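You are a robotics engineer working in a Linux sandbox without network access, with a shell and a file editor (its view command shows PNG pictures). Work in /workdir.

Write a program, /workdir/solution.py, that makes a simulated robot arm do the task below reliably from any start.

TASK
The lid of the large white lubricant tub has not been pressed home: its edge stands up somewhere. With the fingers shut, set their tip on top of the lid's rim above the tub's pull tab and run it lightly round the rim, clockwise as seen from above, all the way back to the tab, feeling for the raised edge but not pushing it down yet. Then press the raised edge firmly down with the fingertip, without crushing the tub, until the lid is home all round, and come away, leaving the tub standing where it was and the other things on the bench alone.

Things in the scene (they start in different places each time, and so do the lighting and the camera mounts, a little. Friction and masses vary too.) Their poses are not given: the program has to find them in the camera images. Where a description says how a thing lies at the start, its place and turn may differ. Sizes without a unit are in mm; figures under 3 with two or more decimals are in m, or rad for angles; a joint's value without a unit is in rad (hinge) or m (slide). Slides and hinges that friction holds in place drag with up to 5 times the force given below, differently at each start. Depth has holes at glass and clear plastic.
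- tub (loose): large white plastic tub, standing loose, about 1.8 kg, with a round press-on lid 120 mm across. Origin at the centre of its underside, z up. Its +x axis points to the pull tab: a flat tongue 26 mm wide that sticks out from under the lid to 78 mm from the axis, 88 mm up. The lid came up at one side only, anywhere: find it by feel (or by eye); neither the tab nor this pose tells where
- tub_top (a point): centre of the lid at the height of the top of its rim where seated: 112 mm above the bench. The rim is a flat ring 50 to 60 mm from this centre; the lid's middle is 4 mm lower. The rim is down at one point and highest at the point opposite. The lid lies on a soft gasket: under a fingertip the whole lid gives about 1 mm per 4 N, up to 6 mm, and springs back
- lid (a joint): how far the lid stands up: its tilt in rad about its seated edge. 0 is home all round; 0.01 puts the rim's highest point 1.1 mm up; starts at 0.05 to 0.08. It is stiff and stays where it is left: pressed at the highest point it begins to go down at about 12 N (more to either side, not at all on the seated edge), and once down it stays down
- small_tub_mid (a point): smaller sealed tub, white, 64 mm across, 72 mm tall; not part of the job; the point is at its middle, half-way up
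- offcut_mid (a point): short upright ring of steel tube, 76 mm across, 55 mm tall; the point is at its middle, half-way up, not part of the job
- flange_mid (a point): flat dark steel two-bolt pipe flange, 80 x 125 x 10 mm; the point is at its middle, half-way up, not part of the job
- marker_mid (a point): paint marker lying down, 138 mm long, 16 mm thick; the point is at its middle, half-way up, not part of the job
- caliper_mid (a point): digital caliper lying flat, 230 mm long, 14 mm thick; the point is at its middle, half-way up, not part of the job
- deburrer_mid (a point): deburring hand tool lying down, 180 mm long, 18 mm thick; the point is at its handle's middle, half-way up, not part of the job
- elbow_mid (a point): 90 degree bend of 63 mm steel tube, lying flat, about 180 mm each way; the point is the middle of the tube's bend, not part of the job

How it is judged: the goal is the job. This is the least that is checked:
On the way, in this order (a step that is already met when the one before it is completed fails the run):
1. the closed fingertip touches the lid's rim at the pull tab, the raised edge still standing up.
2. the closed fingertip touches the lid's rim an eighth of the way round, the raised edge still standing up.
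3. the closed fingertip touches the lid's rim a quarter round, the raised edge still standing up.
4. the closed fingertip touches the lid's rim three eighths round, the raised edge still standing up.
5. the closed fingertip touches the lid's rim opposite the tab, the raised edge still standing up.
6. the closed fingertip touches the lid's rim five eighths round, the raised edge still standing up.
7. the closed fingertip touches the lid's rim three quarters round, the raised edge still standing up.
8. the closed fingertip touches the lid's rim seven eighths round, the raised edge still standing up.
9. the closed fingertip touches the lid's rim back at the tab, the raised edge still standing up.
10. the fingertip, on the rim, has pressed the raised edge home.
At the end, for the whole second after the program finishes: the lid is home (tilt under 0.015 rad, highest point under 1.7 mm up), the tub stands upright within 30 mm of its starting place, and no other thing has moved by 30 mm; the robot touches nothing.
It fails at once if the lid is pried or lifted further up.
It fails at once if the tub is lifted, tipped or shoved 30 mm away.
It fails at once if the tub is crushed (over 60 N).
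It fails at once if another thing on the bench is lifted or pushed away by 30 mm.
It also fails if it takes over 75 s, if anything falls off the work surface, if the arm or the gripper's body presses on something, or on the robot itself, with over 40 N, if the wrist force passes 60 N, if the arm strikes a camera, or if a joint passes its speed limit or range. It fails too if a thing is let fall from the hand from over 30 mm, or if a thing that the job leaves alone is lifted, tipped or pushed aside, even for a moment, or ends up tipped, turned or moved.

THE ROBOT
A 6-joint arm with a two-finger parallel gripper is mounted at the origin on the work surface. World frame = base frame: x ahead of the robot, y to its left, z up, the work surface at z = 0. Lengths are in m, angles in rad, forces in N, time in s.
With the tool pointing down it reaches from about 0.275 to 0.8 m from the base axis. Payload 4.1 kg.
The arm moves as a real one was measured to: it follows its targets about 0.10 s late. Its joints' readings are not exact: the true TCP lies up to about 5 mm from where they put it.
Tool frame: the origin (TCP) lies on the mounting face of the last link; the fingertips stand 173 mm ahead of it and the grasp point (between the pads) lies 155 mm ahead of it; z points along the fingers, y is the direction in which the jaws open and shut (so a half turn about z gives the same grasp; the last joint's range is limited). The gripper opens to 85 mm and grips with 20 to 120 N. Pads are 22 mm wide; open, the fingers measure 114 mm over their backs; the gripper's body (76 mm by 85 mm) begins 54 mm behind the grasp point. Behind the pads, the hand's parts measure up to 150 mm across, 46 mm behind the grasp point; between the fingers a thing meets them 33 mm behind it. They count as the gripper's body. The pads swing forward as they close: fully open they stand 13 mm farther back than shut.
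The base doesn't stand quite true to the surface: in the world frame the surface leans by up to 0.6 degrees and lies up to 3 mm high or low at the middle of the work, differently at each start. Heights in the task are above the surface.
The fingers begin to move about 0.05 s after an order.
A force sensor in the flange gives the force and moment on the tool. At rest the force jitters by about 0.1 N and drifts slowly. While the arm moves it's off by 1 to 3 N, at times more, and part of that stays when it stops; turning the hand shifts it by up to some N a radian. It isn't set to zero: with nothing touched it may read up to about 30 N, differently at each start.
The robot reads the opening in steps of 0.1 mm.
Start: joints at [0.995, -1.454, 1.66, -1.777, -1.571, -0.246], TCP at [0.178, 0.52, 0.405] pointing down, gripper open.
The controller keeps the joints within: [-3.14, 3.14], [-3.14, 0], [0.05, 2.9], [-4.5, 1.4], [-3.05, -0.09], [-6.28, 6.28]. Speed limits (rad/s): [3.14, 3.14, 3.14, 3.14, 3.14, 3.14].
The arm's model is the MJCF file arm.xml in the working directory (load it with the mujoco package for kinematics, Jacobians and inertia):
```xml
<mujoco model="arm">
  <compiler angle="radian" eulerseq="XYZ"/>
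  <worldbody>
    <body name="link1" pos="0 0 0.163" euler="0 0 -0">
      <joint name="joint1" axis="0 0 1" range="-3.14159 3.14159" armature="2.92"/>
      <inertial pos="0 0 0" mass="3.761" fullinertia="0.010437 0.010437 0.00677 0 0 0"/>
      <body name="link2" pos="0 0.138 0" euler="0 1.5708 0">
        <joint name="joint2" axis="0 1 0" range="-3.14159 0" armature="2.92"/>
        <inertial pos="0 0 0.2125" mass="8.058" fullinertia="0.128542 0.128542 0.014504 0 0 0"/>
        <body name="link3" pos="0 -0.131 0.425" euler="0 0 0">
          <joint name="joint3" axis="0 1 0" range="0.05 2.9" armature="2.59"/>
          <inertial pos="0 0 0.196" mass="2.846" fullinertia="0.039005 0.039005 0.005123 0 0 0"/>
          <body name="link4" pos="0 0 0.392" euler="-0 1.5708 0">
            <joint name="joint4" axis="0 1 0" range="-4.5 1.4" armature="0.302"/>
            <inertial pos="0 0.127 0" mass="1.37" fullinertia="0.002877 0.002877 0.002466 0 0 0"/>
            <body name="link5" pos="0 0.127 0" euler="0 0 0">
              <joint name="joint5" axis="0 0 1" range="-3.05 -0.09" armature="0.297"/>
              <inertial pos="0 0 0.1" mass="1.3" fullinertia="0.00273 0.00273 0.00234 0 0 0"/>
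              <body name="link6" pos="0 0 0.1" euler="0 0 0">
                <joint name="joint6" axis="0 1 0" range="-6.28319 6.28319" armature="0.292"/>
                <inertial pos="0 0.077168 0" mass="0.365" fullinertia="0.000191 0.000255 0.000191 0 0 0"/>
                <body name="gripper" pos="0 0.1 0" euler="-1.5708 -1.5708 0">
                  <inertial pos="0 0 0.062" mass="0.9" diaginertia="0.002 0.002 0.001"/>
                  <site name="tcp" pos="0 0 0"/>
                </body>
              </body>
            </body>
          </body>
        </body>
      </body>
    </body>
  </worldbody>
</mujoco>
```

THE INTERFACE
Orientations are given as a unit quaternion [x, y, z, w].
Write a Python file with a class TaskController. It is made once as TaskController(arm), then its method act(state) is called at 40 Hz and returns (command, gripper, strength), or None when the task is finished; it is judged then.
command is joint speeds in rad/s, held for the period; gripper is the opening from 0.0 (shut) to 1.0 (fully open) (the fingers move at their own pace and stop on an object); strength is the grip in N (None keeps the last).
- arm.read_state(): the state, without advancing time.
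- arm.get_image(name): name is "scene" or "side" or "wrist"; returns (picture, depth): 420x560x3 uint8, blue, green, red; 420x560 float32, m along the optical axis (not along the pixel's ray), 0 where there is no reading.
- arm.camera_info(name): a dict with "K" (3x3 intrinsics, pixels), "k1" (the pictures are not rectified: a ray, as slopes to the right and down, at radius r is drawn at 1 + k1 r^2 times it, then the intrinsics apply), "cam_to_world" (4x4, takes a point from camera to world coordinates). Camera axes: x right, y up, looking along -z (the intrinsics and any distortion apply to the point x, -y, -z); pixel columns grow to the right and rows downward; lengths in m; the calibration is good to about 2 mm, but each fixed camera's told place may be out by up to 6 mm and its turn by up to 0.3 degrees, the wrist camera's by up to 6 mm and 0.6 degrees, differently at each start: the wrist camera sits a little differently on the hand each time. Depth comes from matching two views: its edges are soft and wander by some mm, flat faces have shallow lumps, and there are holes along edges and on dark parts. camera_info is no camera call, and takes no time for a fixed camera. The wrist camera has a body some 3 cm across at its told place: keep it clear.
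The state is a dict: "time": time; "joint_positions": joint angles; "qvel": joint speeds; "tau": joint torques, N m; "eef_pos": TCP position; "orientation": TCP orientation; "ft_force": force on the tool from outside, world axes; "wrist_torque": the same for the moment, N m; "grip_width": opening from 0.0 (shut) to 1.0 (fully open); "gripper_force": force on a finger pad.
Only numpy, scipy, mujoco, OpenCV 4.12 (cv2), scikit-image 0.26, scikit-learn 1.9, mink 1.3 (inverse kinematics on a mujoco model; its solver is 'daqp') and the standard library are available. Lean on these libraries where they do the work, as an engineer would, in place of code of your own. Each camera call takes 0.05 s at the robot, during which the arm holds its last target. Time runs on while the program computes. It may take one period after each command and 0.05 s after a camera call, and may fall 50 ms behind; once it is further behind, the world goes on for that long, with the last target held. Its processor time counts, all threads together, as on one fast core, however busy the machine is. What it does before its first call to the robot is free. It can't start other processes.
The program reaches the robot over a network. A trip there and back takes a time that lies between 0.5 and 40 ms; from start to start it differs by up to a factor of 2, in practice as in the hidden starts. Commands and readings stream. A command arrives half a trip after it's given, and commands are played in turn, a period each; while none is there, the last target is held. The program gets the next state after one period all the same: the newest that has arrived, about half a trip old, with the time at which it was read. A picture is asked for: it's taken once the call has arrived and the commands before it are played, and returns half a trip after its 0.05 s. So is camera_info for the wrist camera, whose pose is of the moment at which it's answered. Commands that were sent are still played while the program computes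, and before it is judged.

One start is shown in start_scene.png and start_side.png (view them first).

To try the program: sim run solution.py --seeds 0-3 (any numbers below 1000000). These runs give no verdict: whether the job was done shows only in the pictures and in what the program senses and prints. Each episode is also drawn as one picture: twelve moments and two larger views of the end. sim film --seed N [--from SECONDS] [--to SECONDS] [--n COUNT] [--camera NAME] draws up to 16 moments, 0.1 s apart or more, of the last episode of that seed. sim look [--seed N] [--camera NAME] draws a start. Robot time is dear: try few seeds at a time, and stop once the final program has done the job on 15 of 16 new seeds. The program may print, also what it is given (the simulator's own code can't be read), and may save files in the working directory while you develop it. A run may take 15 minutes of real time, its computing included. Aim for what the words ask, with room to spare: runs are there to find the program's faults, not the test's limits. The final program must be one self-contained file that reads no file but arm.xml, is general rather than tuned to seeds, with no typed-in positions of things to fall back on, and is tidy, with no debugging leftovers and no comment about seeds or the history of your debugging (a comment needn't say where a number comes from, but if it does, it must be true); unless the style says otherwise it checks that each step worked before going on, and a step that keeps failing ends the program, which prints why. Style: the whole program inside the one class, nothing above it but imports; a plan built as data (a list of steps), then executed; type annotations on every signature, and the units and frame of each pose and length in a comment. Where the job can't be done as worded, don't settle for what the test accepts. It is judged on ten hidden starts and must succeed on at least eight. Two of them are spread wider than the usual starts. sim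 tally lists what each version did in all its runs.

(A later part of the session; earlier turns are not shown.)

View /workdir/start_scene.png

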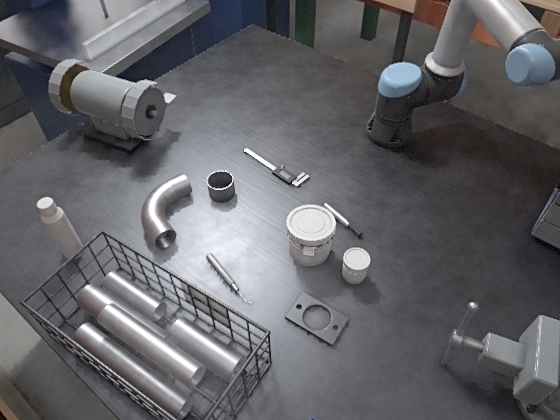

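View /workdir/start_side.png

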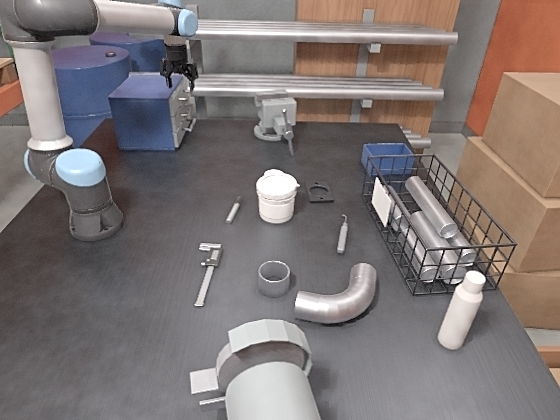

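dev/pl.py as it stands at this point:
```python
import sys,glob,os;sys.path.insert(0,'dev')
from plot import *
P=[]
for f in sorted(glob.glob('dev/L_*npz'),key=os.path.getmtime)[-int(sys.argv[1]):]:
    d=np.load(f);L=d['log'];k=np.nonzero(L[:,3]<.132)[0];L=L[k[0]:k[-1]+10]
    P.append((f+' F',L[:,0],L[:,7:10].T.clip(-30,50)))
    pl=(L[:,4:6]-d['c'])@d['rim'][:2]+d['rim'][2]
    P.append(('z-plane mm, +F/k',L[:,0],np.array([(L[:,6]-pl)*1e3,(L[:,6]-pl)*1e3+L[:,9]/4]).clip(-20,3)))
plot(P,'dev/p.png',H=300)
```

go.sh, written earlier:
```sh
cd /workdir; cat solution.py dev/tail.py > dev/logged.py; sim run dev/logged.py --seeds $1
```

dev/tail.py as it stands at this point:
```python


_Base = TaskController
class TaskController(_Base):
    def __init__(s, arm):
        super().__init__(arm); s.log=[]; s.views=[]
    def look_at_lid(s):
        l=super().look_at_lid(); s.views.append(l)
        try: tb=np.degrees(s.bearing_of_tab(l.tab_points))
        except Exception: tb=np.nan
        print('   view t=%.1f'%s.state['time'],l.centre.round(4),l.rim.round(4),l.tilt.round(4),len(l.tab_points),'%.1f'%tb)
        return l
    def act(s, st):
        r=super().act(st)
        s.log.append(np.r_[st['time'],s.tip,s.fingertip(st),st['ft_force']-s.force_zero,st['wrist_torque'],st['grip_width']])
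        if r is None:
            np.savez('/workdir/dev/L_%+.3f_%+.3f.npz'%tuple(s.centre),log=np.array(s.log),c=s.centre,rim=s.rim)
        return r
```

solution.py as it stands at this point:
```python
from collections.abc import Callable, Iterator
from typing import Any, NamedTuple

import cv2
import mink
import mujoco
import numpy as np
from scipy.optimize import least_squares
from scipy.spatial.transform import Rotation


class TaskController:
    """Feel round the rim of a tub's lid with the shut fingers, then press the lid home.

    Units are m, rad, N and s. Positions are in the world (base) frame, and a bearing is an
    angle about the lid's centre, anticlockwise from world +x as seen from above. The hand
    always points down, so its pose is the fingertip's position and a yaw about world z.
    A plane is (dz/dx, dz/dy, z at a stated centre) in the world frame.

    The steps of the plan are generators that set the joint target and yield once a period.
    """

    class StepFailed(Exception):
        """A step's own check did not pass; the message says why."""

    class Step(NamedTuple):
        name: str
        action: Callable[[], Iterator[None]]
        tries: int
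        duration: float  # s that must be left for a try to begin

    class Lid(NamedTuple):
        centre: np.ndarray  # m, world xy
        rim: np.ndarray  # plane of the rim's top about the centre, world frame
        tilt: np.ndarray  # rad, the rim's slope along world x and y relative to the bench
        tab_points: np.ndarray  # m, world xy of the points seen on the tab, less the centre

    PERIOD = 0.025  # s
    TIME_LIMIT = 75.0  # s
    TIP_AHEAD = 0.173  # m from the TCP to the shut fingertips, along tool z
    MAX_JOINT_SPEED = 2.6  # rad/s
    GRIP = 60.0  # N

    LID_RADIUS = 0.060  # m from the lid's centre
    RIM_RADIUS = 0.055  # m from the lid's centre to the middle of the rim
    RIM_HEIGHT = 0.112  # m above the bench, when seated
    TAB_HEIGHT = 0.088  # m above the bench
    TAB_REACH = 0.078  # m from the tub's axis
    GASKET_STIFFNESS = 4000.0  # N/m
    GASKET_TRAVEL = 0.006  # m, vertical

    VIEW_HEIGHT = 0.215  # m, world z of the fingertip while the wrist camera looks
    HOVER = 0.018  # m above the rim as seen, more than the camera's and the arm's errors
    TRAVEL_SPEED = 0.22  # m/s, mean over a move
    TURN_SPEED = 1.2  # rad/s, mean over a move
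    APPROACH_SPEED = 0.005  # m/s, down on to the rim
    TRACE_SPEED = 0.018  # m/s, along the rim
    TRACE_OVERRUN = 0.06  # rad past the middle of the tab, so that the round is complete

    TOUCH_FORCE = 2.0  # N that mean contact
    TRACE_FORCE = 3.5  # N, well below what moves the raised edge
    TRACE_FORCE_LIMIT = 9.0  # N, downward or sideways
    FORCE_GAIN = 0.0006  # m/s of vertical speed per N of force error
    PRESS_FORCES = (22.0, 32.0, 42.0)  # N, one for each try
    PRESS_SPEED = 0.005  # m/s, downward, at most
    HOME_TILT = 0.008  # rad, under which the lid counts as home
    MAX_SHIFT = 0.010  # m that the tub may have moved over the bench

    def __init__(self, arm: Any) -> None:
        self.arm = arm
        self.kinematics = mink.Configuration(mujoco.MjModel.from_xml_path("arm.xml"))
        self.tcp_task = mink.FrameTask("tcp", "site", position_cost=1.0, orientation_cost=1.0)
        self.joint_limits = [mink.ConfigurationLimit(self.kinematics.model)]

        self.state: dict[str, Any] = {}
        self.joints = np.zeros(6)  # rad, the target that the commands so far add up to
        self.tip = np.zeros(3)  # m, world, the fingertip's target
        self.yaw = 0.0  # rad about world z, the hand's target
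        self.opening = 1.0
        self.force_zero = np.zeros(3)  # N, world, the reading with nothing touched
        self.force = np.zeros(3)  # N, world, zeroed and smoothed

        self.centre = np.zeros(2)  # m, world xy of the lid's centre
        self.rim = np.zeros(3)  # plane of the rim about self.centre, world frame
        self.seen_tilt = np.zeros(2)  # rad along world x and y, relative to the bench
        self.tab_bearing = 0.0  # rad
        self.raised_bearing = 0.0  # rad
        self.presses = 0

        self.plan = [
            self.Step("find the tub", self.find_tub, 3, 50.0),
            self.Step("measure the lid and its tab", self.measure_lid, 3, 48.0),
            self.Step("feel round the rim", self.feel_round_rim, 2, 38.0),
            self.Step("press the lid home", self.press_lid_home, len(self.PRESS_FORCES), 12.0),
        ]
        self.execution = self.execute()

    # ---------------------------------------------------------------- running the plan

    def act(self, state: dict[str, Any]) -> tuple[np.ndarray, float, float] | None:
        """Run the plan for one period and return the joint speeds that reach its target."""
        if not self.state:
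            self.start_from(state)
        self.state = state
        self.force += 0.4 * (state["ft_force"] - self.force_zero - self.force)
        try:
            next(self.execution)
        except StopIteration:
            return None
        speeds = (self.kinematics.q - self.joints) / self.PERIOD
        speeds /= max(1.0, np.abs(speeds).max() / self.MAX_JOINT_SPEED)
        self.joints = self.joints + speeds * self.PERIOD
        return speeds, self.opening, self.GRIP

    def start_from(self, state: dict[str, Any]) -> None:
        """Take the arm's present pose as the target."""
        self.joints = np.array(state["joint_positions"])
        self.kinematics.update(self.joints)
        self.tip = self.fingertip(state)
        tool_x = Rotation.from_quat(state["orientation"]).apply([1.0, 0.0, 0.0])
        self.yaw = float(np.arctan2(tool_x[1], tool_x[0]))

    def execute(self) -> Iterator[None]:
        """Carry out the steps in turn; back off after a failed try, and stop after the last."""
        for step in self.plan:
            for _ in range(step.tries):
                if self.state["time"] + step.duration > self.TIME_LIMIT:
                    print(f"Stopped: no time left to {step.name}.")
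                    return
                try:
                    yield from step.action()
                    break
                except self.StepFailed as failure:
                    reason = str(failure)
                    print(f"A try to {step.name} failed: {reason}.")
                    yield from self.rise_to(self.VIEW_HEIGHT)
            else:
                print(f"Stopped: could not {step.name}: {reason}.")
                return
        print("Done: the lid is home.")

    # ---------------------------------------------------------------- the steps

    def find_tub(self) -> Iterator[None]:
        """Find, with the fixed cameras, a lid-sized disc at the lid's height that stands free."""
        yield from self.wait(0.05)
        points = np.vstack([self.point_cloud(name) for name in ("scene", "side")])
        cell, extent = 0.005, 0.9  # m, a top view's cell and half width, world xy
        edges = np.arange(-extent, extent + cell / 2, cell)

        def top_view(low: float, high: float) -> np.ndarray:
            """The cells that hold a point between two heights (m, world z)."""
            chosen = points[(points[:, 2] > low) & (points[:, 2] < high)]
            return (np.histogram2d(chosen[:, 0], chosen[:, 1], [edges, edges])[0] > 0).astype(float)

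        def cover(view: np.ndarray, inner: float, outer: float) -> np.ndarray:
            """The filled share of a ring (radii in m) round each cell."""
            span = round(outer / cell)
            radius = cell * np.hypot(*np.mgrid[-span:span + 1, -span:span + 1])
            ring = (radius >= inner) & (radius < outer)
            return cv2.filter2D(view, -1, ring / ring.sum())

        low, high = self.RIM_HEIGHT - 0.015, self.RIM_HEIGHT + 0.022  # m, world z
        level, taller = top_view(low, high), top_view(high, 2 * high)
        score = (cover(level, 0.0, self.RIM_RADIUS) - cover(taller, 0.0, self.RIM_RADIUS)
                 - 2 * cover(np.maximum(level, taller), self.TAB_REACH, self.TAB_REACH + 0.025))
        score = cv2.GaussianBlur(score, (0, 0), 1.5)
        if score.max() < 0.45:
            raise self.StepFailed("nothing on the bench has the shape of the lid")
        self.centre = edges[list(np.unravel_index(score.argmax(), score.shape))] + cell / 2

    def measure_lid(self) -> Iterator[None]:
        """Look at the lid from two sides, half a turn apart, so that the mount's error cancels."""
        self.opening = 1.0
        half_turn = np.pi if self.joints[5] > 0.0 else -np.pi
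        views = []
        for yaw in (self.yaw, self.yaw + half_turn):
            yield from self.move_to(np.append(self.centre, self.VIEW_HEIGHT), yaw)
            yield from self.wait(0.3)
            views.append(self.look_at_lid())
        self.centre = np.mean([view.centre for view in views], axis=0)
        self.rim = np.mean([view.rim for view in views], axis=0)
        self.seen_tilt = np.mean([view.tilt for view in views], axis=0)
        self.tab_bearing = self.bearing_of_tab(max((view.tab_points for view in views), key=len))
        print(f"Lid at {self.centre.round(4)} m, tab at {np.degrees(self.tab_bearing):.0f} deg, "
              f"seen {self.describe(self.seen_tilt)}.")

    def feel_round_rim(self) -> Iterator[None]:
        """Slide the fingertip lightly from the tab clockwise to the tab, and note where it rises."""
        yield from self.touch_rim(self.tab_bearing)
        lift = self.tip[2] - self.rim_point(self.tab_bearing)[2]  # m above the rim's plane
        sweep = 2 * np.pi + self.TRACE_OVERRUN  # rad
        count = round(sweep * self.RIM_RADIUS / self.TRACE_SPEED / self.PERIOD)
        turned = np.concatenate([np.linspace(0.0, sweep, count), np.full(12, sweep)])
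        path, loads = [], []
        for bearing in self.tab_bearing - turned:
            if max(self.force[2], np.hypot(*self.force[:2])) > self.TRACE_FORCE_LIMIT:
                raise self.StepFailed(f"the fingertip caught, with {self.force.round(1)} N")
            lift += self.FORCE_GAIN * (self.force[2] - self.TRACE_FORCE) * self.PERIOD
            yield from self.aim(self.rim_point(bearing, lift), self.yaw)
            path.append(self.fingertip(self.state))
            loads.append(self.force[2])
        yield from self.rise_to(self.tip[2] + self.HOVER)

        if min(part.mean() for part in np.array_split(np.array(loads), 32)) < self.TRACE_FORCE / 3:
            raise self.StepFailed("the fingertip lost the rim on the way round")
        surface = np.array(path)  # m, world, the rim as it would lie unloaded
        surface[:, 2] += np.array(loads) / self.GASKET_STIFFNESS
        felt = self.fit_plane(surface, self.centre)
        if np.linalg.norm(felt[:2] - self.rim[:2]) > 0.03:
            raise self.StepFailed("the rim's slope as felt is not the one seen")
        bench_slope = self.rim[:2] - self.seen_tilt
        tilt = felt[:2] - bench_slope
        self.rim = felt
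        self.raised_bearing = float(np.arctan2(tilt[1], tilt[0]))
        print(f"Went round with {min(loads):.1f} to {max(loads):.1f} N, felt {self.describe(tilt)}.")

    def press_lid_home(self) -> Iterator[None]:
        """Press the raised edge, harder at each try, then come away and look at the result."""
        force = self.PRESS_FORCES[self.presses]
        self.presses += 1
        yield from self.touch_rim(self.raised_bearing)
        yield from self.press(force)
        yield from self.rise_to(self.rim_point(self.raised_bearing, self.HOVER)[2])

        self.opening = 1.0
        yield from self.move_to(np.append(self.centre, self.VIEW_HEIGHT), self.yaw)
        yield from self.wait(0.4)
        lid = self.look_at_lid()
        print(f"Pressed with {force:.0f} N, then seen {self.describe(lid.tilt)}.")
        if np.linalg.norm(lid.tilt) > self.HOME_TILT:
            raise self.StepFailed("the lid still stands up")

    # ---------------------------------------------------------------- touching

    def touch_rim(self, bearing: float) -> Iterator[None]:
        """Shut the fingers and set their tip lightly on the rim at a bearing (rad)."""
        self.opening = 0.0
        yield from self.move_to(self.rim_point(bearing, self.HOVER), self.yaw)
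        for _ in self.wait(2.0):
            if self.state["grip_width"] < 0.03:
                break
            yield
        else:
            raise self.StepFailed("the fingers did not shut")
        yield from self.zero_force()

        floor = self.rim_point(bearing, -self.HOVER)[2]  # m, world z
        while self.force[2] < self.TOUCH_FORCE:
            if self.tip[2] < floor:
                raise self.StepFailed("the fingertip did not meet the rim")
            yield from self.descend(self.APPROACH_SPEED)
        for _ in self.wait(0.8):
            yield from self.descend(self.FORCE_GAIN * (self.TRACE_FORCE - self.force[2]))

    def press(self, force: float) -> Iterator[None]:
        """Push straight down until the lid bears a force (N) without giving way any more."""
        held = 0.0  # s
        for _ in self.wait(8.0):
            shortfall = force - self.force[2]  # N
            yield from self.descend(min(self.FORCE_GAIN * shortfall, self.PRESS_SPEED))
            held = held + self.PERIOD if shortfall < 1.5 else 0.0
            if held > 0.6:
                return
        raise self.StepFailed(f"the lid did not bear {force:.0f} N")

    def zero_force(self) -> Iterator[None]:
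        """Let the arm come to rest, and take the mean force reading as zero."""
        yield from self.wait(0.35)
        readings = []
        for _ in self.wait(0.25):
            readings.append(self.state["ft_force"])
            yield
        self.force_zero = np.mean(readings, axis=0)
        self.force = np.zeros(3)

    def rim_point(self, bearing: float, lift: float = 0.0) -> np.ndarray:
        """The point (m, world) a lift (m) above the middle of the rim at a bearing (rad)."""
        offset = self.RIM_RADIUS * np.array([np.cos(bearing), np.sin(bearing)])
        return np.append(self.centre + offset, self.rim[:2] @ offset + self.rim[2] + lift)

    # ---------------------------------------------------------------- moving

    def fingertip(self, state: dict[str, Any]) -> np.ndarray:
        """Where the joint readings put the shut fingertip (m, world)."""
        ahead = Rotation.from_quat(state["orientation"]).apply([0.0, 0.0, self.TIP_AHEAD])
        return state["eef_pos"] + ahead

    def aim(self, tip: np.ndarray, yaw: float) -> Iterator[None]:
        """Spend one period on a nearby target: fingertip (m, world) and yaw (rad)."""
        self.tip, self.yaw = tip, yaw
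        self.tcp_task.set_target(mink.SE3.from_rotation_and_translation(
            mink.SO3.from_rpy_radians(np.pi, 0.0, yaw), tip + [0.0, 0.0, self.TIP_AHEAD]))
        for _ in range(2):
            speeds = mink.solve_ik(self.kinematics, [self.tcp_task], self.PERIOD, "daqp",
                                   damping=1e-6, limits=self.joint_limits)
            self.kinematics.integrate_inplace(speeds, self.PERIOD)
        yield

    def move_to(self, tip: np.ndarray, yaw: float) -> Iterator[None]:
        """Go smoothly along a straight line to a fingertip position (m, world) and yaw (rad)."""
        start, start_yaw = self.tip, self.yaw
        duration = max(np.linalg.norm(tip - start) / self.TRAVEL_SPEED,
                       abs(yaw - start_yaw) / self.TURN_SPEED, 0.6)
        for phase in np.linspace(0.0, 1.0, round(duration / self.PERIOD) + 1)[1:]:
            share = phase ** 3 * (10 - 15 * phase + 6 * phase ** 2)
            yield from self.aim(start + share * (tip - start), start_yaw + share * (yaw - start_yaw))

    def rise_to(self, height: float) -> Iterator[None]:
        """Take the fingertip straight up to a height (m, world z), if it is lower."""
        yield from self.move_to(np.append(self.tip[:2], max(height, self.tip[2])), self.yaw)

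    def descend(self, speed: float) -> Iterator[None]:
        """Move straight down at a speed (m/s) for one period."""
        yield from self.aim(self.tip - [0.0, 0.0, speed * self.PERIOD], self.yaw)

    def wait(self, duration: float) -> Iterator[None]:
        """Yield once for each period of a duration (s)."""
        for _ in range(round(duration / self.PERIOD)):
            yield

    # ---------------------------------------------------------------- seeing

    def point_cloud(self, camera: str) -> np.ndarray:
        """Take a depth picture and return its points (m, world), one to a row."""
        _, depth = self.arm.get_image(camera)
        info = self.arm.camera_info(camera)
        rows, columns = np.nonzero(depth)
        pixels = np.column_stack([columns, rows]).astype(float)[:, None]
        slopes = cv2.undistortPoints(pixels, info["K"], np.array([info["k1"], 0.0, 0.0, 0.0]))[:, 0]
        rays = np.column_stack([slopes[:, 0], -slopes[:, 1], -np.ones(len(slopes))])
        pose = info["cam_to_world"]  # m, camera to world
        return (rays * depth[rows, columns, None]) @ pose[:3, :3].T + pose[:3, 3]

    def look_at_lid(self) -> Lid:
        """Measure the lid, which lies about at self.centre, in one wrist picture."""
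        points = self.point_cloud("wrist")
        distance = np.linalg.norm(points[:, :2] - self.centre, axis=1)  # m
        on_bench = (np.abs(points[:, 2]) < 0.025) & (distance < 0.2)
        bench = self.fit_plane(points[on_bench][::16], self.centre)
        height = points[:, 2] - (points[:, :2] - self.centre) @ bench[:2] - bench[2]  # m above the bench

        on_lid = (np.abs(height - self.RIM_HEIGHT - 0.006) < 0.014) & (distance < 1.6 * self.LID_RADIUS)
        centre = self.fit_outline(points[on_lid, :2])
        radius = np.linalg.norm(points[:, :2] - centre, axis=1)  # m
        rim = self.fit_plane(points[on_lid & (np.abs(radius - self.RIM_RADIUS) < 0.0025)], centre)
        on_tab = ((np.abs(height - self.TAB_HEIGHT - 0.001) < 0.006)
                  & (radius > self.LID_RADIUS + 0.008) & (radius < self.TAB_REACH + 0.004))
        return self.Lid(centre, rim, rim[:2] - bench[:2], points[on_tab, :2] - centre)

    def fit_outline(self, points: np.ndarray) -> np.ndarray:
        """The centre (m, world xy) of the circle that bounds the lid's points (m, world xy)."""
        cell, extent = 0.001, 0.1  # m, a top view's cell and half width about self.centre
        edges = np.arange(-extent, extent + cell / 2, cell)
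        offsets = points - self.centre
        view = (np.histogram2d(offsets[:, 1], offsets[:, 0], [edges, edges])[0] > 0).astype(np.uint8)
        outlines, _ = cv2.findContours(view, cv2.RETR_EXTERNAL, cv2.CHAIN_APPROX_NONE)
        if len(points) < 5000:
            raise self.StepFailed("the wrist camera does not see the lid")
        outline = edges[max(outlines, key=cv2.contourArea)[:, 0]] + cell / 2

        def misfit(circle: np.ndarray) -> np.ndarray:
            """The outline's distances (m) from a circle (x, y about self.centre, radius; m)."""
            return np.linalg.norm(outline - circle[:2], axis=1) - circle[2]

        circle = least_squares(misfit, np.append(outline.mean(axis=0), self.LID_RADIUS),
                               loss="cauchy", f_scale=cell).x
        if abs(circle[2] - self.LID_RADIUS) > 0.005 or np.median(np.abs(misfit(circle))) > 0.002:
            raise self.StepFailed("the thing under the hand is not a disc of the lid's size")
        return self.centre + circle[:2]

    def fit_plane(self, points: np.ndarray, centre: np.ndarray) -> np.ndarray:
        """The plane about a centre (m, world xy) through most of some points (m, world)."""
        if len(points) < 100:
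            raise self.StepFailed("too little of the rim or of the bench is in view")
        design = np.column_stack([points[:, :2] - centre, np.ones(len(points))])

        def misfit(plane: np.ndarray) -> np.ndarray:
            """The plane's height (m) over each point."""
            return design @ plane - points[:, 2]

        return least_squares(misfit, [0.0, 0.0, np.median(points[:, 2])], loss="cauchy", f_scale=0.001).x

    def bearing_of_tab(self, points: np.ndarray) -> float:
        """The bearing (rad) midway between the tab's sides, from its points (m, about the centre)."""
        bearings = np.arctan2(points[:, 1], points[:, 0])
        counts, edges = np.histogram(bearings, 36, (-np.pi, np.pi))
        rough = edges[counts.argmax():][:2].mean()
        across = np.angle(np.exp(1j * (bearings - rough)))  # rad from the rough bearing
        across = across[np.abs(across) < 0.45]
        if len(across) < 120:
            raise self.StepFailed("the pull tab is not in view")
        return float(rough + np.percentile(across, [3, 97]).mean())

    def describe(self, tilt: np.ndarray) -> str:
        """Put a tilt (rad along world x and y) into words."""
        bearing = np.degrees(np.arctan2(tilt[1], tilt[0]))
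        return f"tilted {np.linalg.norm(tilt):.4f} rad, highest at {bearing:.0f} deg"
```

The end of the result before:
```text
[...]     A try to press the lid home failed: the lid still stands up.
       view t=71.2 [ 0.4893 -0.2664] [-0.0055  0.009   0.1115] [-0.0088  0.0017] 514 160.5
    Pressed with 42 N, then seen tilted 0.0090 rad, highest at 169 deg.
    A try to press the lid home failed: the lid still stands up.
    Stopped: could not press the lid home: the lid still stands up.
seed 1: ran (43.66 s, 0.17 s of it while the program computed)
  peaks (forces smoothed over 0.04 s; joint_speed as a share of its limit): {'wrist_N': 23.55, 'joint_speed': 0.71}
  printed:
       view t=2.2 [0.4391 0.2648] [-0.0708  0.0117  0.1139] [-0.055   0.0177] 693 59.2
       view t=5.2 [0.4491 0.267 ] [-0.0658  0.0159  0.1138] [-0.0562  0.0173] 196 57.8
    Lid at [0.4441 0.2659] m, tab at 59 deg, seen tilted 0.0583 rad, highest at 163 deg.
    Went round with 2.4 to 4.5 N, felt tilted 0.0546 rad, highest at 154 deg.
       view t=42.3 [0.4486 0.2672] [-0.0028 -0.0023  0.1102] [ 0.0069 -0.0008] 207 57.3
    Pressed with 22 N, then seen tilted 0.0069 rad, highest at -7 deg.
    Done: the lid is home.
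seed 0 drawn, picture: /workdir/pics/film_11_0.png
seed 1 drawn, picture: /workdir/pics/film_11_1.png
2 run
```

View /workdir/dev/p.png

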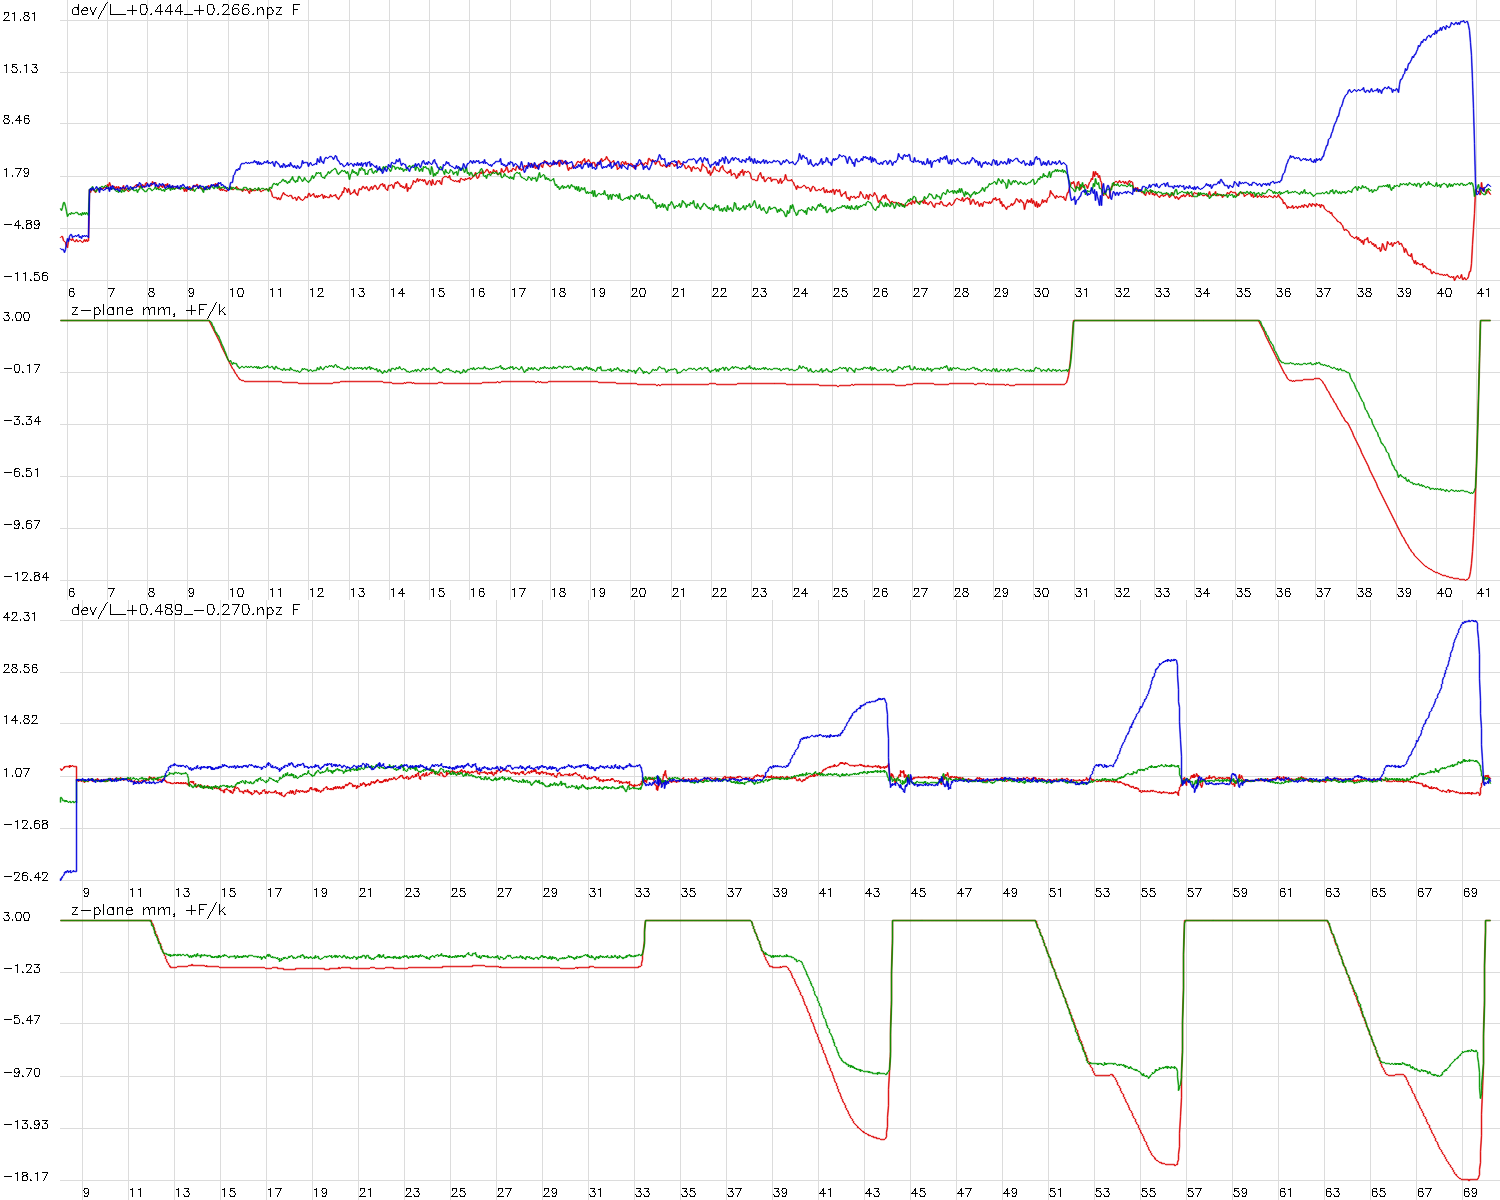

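```bash
cd /workdir; python - <<'E'
s=open('solution.py').read()
def rep(a,b):
    global s
    assert s.count(a)==1,a
    s=s.replace(a,b)
rep('''    PRESS_FORCES = (22.0, 32.0, 42.0)  # N, one for each try
''','''    SIDE_GAIN = 0.0001  # m/s of giving way per N of side load, while pressing
    PRESS_MARGIN = 8.0  # N over the force at which the edge gives way, or over the last try
    PRESS_FORCE_LIMIT = 48.0  # N, short of crushing the tub
''')
rep('''    HOME_TILT = 0.008  # rad, under which the lid counts as home
''','''    HOME_TILT = 0.006  # rad towards the raised edge, under which the lid counts as home
''')
rep("TRACE_SPEED = 0.018","TRACE_SPEED = 0.020")
rep('''        self.raised_bearing = 0.0  # rad
        self.presses = 0
''','''        self.raised_bearing = 0.0  # rad
        self.raised_height = 0.0  # m that the rim's highest point stands up
        self.press_force = 0.0  # N, of the last press
        self.views: list[TaskController.Lid] = []  # the lid as seen at the present yaw, in order
''')
rep('''self.find_tub, 3, 50.0),''','''self.find_tub, 3, 50.0),''')
rep('''self.feel_round_rim, 2, 38.0),''','''self.feel_round_rim, 2, 40.0),''')
rep('''self.press_lid_home, len(self.PRESS_FORCES), 12.0),
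''','''self.press_lid_home, 3, 15.0),
            self.Step("confirm that the tub kept its place", self.confirm_place, 1, 0.0),
''')
rep('''        self.centre = np.mean([view.centre''','''        self.views = views[-1:]
        self.centre = np.mean([view.centre''')
rep('''        self.raised_bearing = float(np.arctan2(tilt[1], tilt[0]))
        print(f"Went round with {min(loads):.1f} to {max(loads):.1f} N, felt {self.describe(tilt)}.")
''','''        print(f"Went round with {min(loads):.1f} to {max(loads):.1f} N, felt {self.describe(tilt)}.")
        tilt = (tilt + self.seen_tilt) / 2
        self.raised_bearing = float(np.arctan2(tilt[1], tilt[0]))
        self.raised_height = float(2 * self.RIM_RADIUS * np.linalg.norm(tilt))
''')
a=s.index('    def press_lid_home');b=s.index('    # ---------------------------------------------------------------- touching')
s=s[:a]+'''    def press_lid_home(self) -> Iterator[None]:
        """Press the raised edge down on to its seat, then come away and look at the result."""
        yield from self.touch_rim(self.raised_bearing)
        yield from self.press_until_it_gives()
        self.press_force = min(max(self.force[2], self.press_force) + self.PRESS_MARGIN,
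                               self.PRESS_FORCE_LIMIT)
        yield from self.press_until_it_bears(self.press_force)
        yield from self.rise_to(self.rim_point(self.raised_bearing, self.HOVER)[2])

        self.opening = 1.0
        yield from self.move_to(np.append(self.centre, self.VIEW_HEIGHT), self.yaw)
        yield from self.wait(0.4)
        self.views.append(self.look_at_lid())
        tilt = self.views[-1].tilt @ [np.cos(self.raised_bearing), np.sin(self.raised_bearing)]
        print(f"Pressed with {self.press_force:.0f} N, which left a tilt of {tilt:.4f} rad.")
        if tilt > self.HOME_TILT:
            raise self.StepFailed("the lid still stands up")

    def confirm_place(self) -> Iterator[None]:
        """Compare where the lid was seen before and after it was touched."""
        yield from self.wait(0.1)
        shift = np.linalg.norm(self.views[-1].centre - self.views[0].centre)  # m
        if shift > self.MAX_SHIFT:
            raise self.StepFailed(f"it has moved by {1000 * shift:.0f} mm")

'''+s[b:]
a=s.index('    def press(self');b=s.index('    def zero_force')
s=s[:a]+'''    def press_until_it_gives(self) -> Iterator[None]:
        """Push until the raised edge is half-way down, or the force is as high as it may go."""
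        half_way = self.rim_point(self.raised_bearing, -self.raised_height / 2)[2]  # m, world z
        while self.force[2] < self.PRESS_FORCE_LIMIT - self.PRESS_MARGIN:
            squeeze = min(self.force[2] / self.GASKET_STIFFNESS, self.GASKET_TRAVEL)  # m
            if self.fingertip(self.state)[2] + squeeze < half_way:
                return
            yield from self.push(self.PRESS_FORCE_LIMIT)

    def press_until_it_bears(self, force: float) -> Iterator[None]:
        """Push until the lid bears a force (N) without giving way any more."""
        stroke = self.raised_height + 2 * self.GASKET_TRAVEL  # m, more than the lid can sink
        floor = self.rim_point(self.raised_bearing, -stroke)[2]  # m, world z
        held = 0.0  # s
        for _ in self.wait(6.0):
            yield from self.push(force)
            held = held + self.PERIOD if self.force[2] > force - 1.5 else 0.0
            if held > 0.6:
                return
            if self.tip[2] < floor:
                break
        raise self.StepFailed(f"the lid did not bear {force:.0f} N")

    def push(self, force: float) -> Iterator[None]:
        """Work towards a downward force (N) for one period, giving way to any side load."""
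        sinking = min(self.FORCE_GAIN * (force - self.force[2]), self.PRESS_SPEED)  # m/s
        velocity = np.append(self.SIDE_GAIN * self.force[:2], -sinking)  # m/s, world
        yield from self.aim(self.tip + velocity * self.PERIOD, self.yaw)

'''+s[b:]
rep('''            yield from self.descend(self.APPROACH_SPEED)
''','''            yield from self.aim(self.tip - [0.0, 0.0, self.APPROACH_SPEED * self.PERIOD], self.yaw)
''')
rep('''self.descend(self.FORCE_GAIN * (self.TRACE_FORCE - self.force[2]))''','self.push(self.TRACE_FORCE)')
a=s.index('    def descend');b=s.index('    def wait')
s=s[:a]+s[b:]
rep('''        outlines, _ = cv2.findContours(view, cv2.RETR_EXTERNAL, cv2.CHAIN_APPROX_NONE)
        if len(points) < 5000:
            raise self.StepFailed("the wrist camera does not see the lid")
''','''        if view.sum() * cell ** 2 < np.pi * self.LID_RADIUS ** 2 / 2:
            raise self.StepFailed("the wrist camera does not see the lid")
        outlines, _ = cv2.findContours(view, cv2.RETR_EXTERNAL, cv2.CHAIN_APPROX_NONE)
''')
open('solution.py','w').write(s)
t=open('dev/tail.py').read()
t=t.replace('; s.views=[]','').replace('; s.views.append(l)','')
t=t.replace("    def act(",'''    def find_tub(s):
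        yield from super().find_tub()
        P=np.vstack([s.point_cloud(n) for n in('scene','side')]);P=P[P[:,0]>.28]
        r=np.linalg.norm(P[:,:2]-s.centre,axis=1)
        print('   clearance',[round(float(np.sort(np.r_[r[(P[:,2]>a)&(P[:,2]<b)],np.ones(9)])[5]),3) for a,b in((.14,.17),(.17,.2),(.2,.24),(.24,.3))])
    def act(''')
open('dev/tail.py','w').write(t)
E
sh dev/go.sh 2-5; python dev/pl.py 4
```

View /workdir/dev/p.png

```text
seed 2: ran (43.71 s, 0.29 s of it while the program computed)
  peaks (forces smoothed over 0.04 s; joint_speed as a share of its limit): {'wrist_N': 20.49, 'joint_speed': 0.71}
  printed:
       clearance [0.281, 0.483, 0.509, 1.0]
       view t=3.8 [ 0.5858 -0.0432] [0.0087 0.0666 0.1118] [0.0068 0.0623] 606 23.1
       view t=6.8 [ 0.5858 -0.0344] [-0.0022  0.0694  0.1117] [0.0061 0.0607] 301 22.8
    Lid at [ 0.5858 -0.0388] m, tab at 23 deg, seen tilted 0.0618 rad, highest at 84 deg.
    Went round with 2.4 to 4.4 N, felt tilted 0.0640 rad, highest at 76 deg.
       view t=42.2 [ 0.5858 -0.0341] [-0.0097  0.0013  0.1079] [-0.0013 -0.0069] 356 23.5
    Pressed with 21 N, which left a tilt of -0.0070 rad.
    Done: the lid is home.
seed 3: ran (44.13 s, 0.29 s of it while the program computed)
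  peaks (forces smoothed over 0.04 s; joint_speed as a share of its limit): {'wrist_N': 18.82, 'joint_speed': 0.71}
  printed:
       clearance [0.318, 0.321, 0.6, 1.0]
       view t=3.1 [0.5291 0.1223] [ 0.0329 -0.064   0.1154] [ 0.0331 -0.0631] 110 nan
       view t=6.1 [0.5293 0.1208] [ 0.042  -0.0611  0.1153] [ 0.032  -0.0645] 688 -93.3
    Lid at [0.5292 0.1216] m, tab at -93 deg, seen tilted 0.0716 rad, highest at -63 deg.
    Went round with 2.5 to 4.3 N, felt tilted 0.0728 rad, highest at -58 deg.
       view t=42.6 [0.5296 0.1207] [0.0068 0.0077 0.111 ] [-0.0032  0.0044] 664 -93.9
    Pressed with 20 N, which left a tilt of -0.0054 rad.
    Done: the lid is home.
seed 4: ran (43.28 s, 0.27 s of it while the program computed)
  peaks (forces smoothed over 0.04 s; joint_speed as a share of its limit): {'wrist_N': 19.47, 'joint_speed': 0.71}
  printed:
       clearance [0.236, 0.415, 0.427, 1.0]
       view t=4.1 [ 0.6298 -0.0799] [-0.0761 -0.0553  0.1111] [-0.0624 -0.0503] 689 115.4
       view t=7.1 [ 0.6297 -0.0808] [-0.0681 -0.0474  0.1111] [-0.0603 -0.0483] 299 115.6
    Lid at [ 0.6298 -0.0804] m, tab at 115 deg, seen tilted 0.0787 rad, highest at -141 deg.
    Went round with 2.5 to 4.4 N, felt tilted 0.0734 rad, highest at -139 deg.
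       view t=41.8 [ 0.6296 -0.0808] [-0.0033  0.0046  0.1064] [0.0044 0.0038] 422 115.1
    Pressed with 20 N, which left a tilt of -0.0058 rad.
    Done: the lid is home.
seed 5: ran (44.09 s, 0.25 s of it while the program computed)
  peaks (forces smoothed over 0.04 s; joint_speed as a share of its limit): {'wrist_N': 18.9, 'joint_speed': 0.71}
  printed:
       clearance [0.257, 0.257, 0.279, 1.0]
       view t=4.5 [ 0.6094 -0.2095] [-0.0262 -0.0631  0.1081] [-0.0225 -0.0716] 657 82.6
       view t=7.5 [ 0.6039 -0.2163] [-0.03   -0.0627  0.1082] [-0.024  -0.0727] 261 82.4
    Lid at [ 0.6066 -0.2129] m, tab at 83 deg, seen tilted 0.0758 rad, highest at -108 deg.
    Went round with 2.5 to 4.4 N, felt tilted 0.0764 rad, highest at -103 deg.
       view t=42.6 [ 0.6036 -0.2163] [-0.0062  0.0147  0.1036] [-0.0001  0.0046] 287 82.6
    Pressed with 20 N, which left a tilt of -0.0044 rad.
    Done: the lid is home.
seed 2 drawn, picture: /workdir/pics/film_15_2.png
seed 3 drawn, picture: /workdir/pics/film_15_3.png
seed 4 drawn, picture: /workdir/pics/film_15_4.png
seed 5 drawn, picture: /workdir/pics/film_15_5.png
4 run
```

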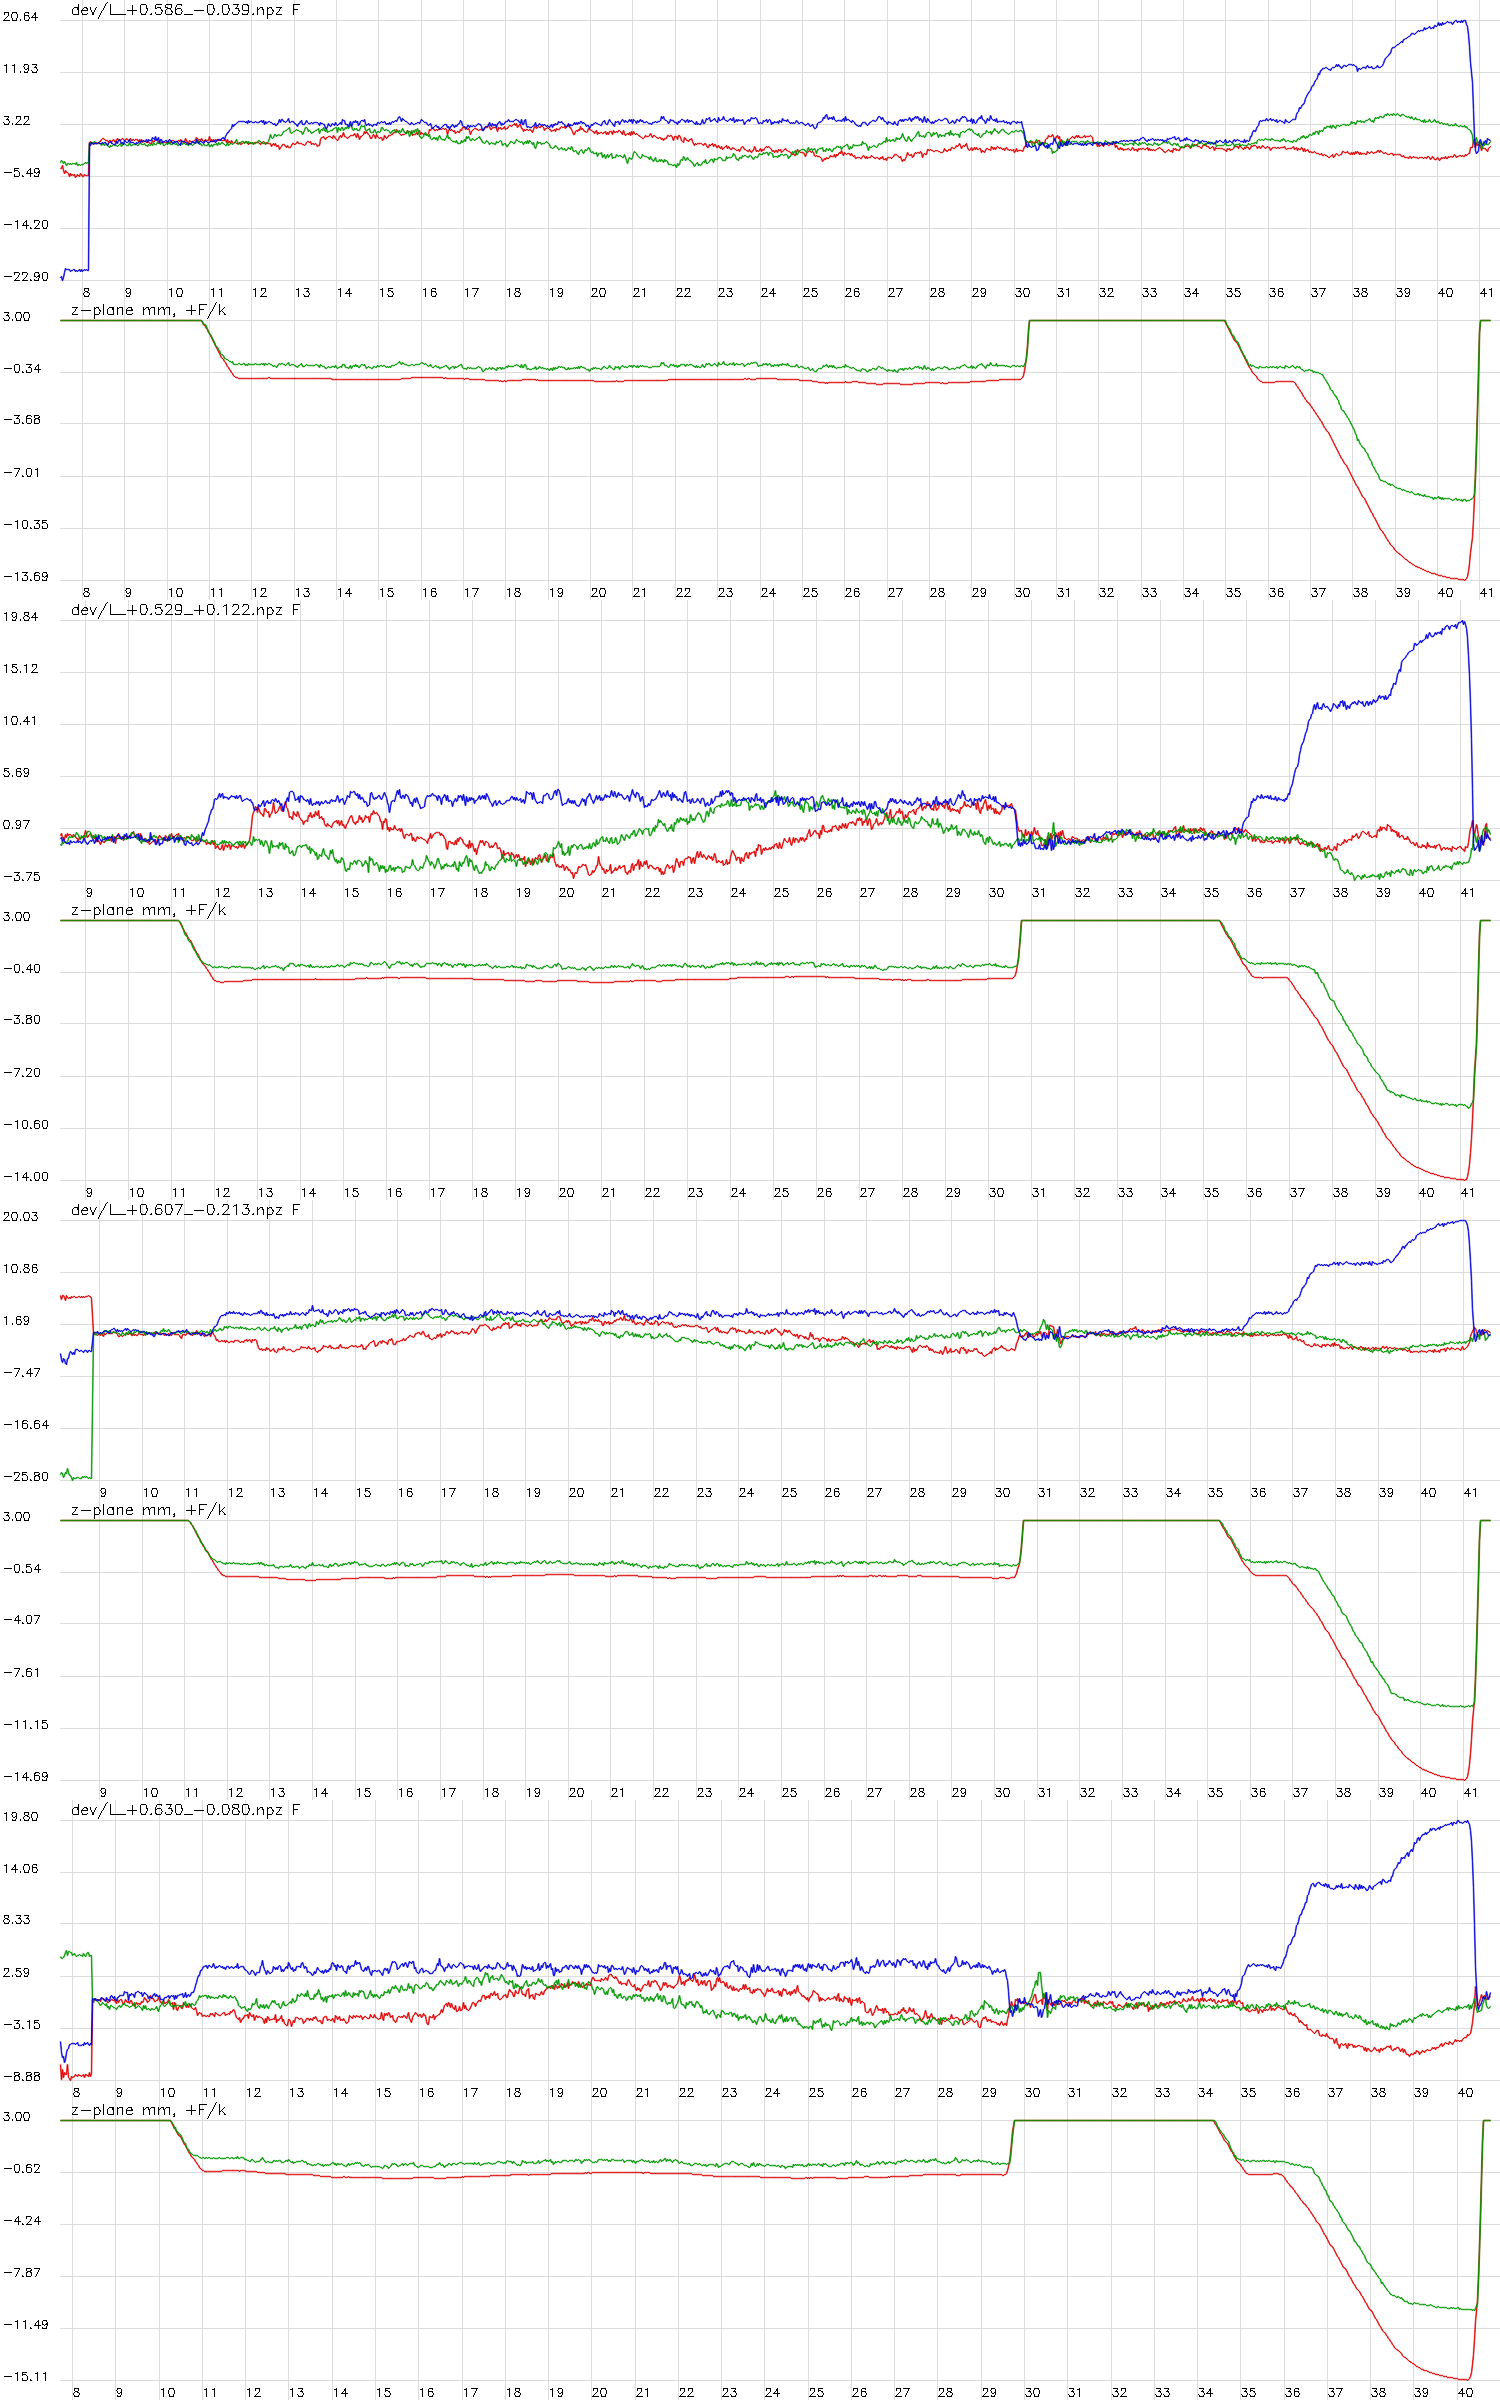

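```bash
cd /workdir; sim film --seed 5 --from 11.5 --to 41 --n 12 --camera wrist
```

View /workdir/pics/film_15_5.png

```text
picture: /workdir/pics/part_0_5.png
```

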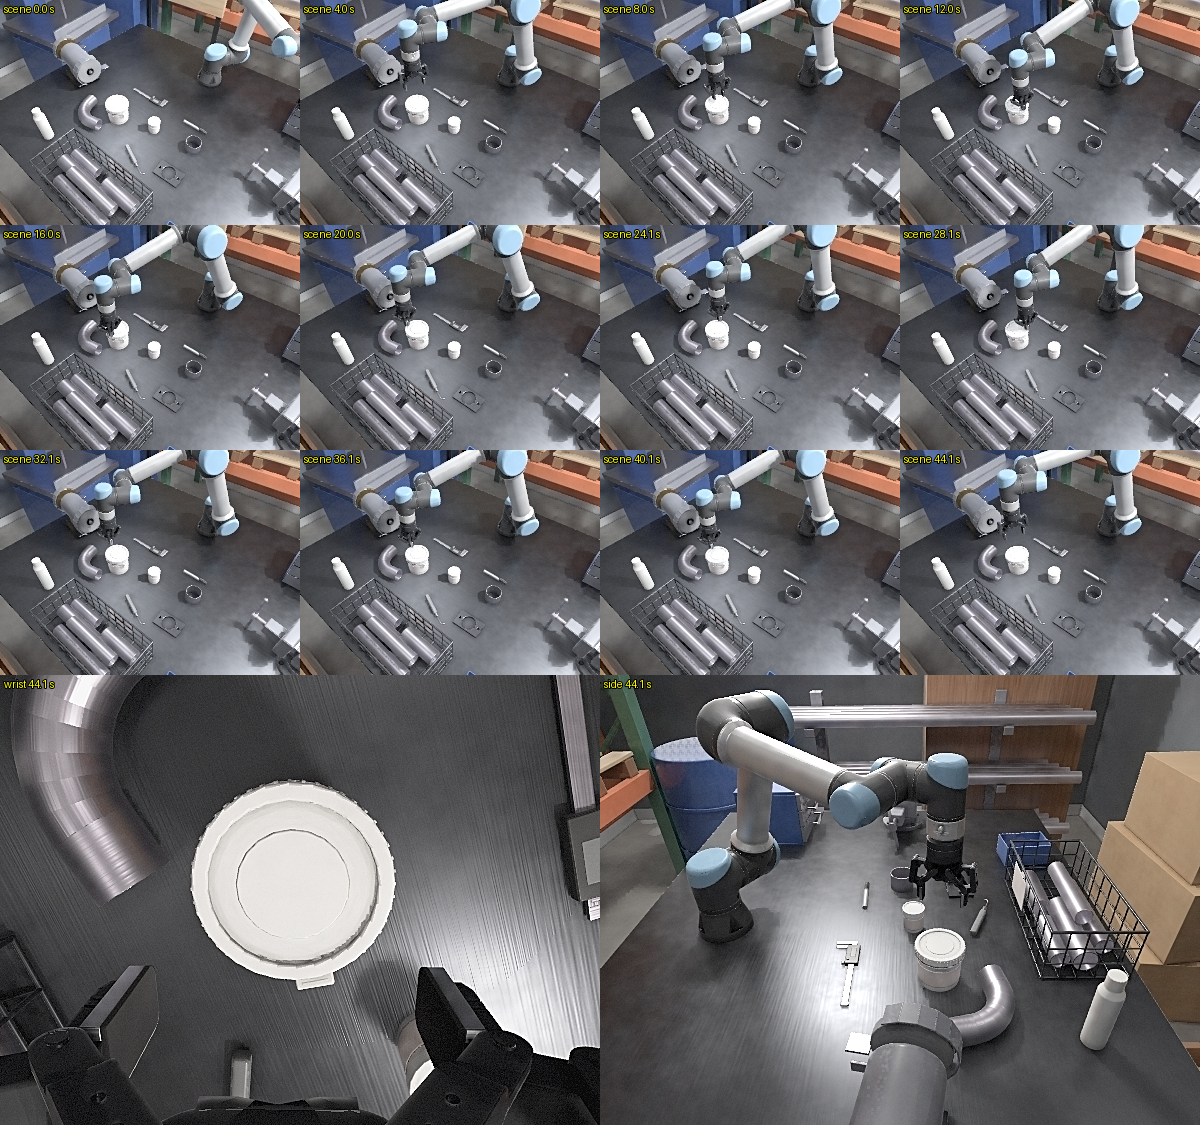

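View /workdir/pics/part_0_5.png

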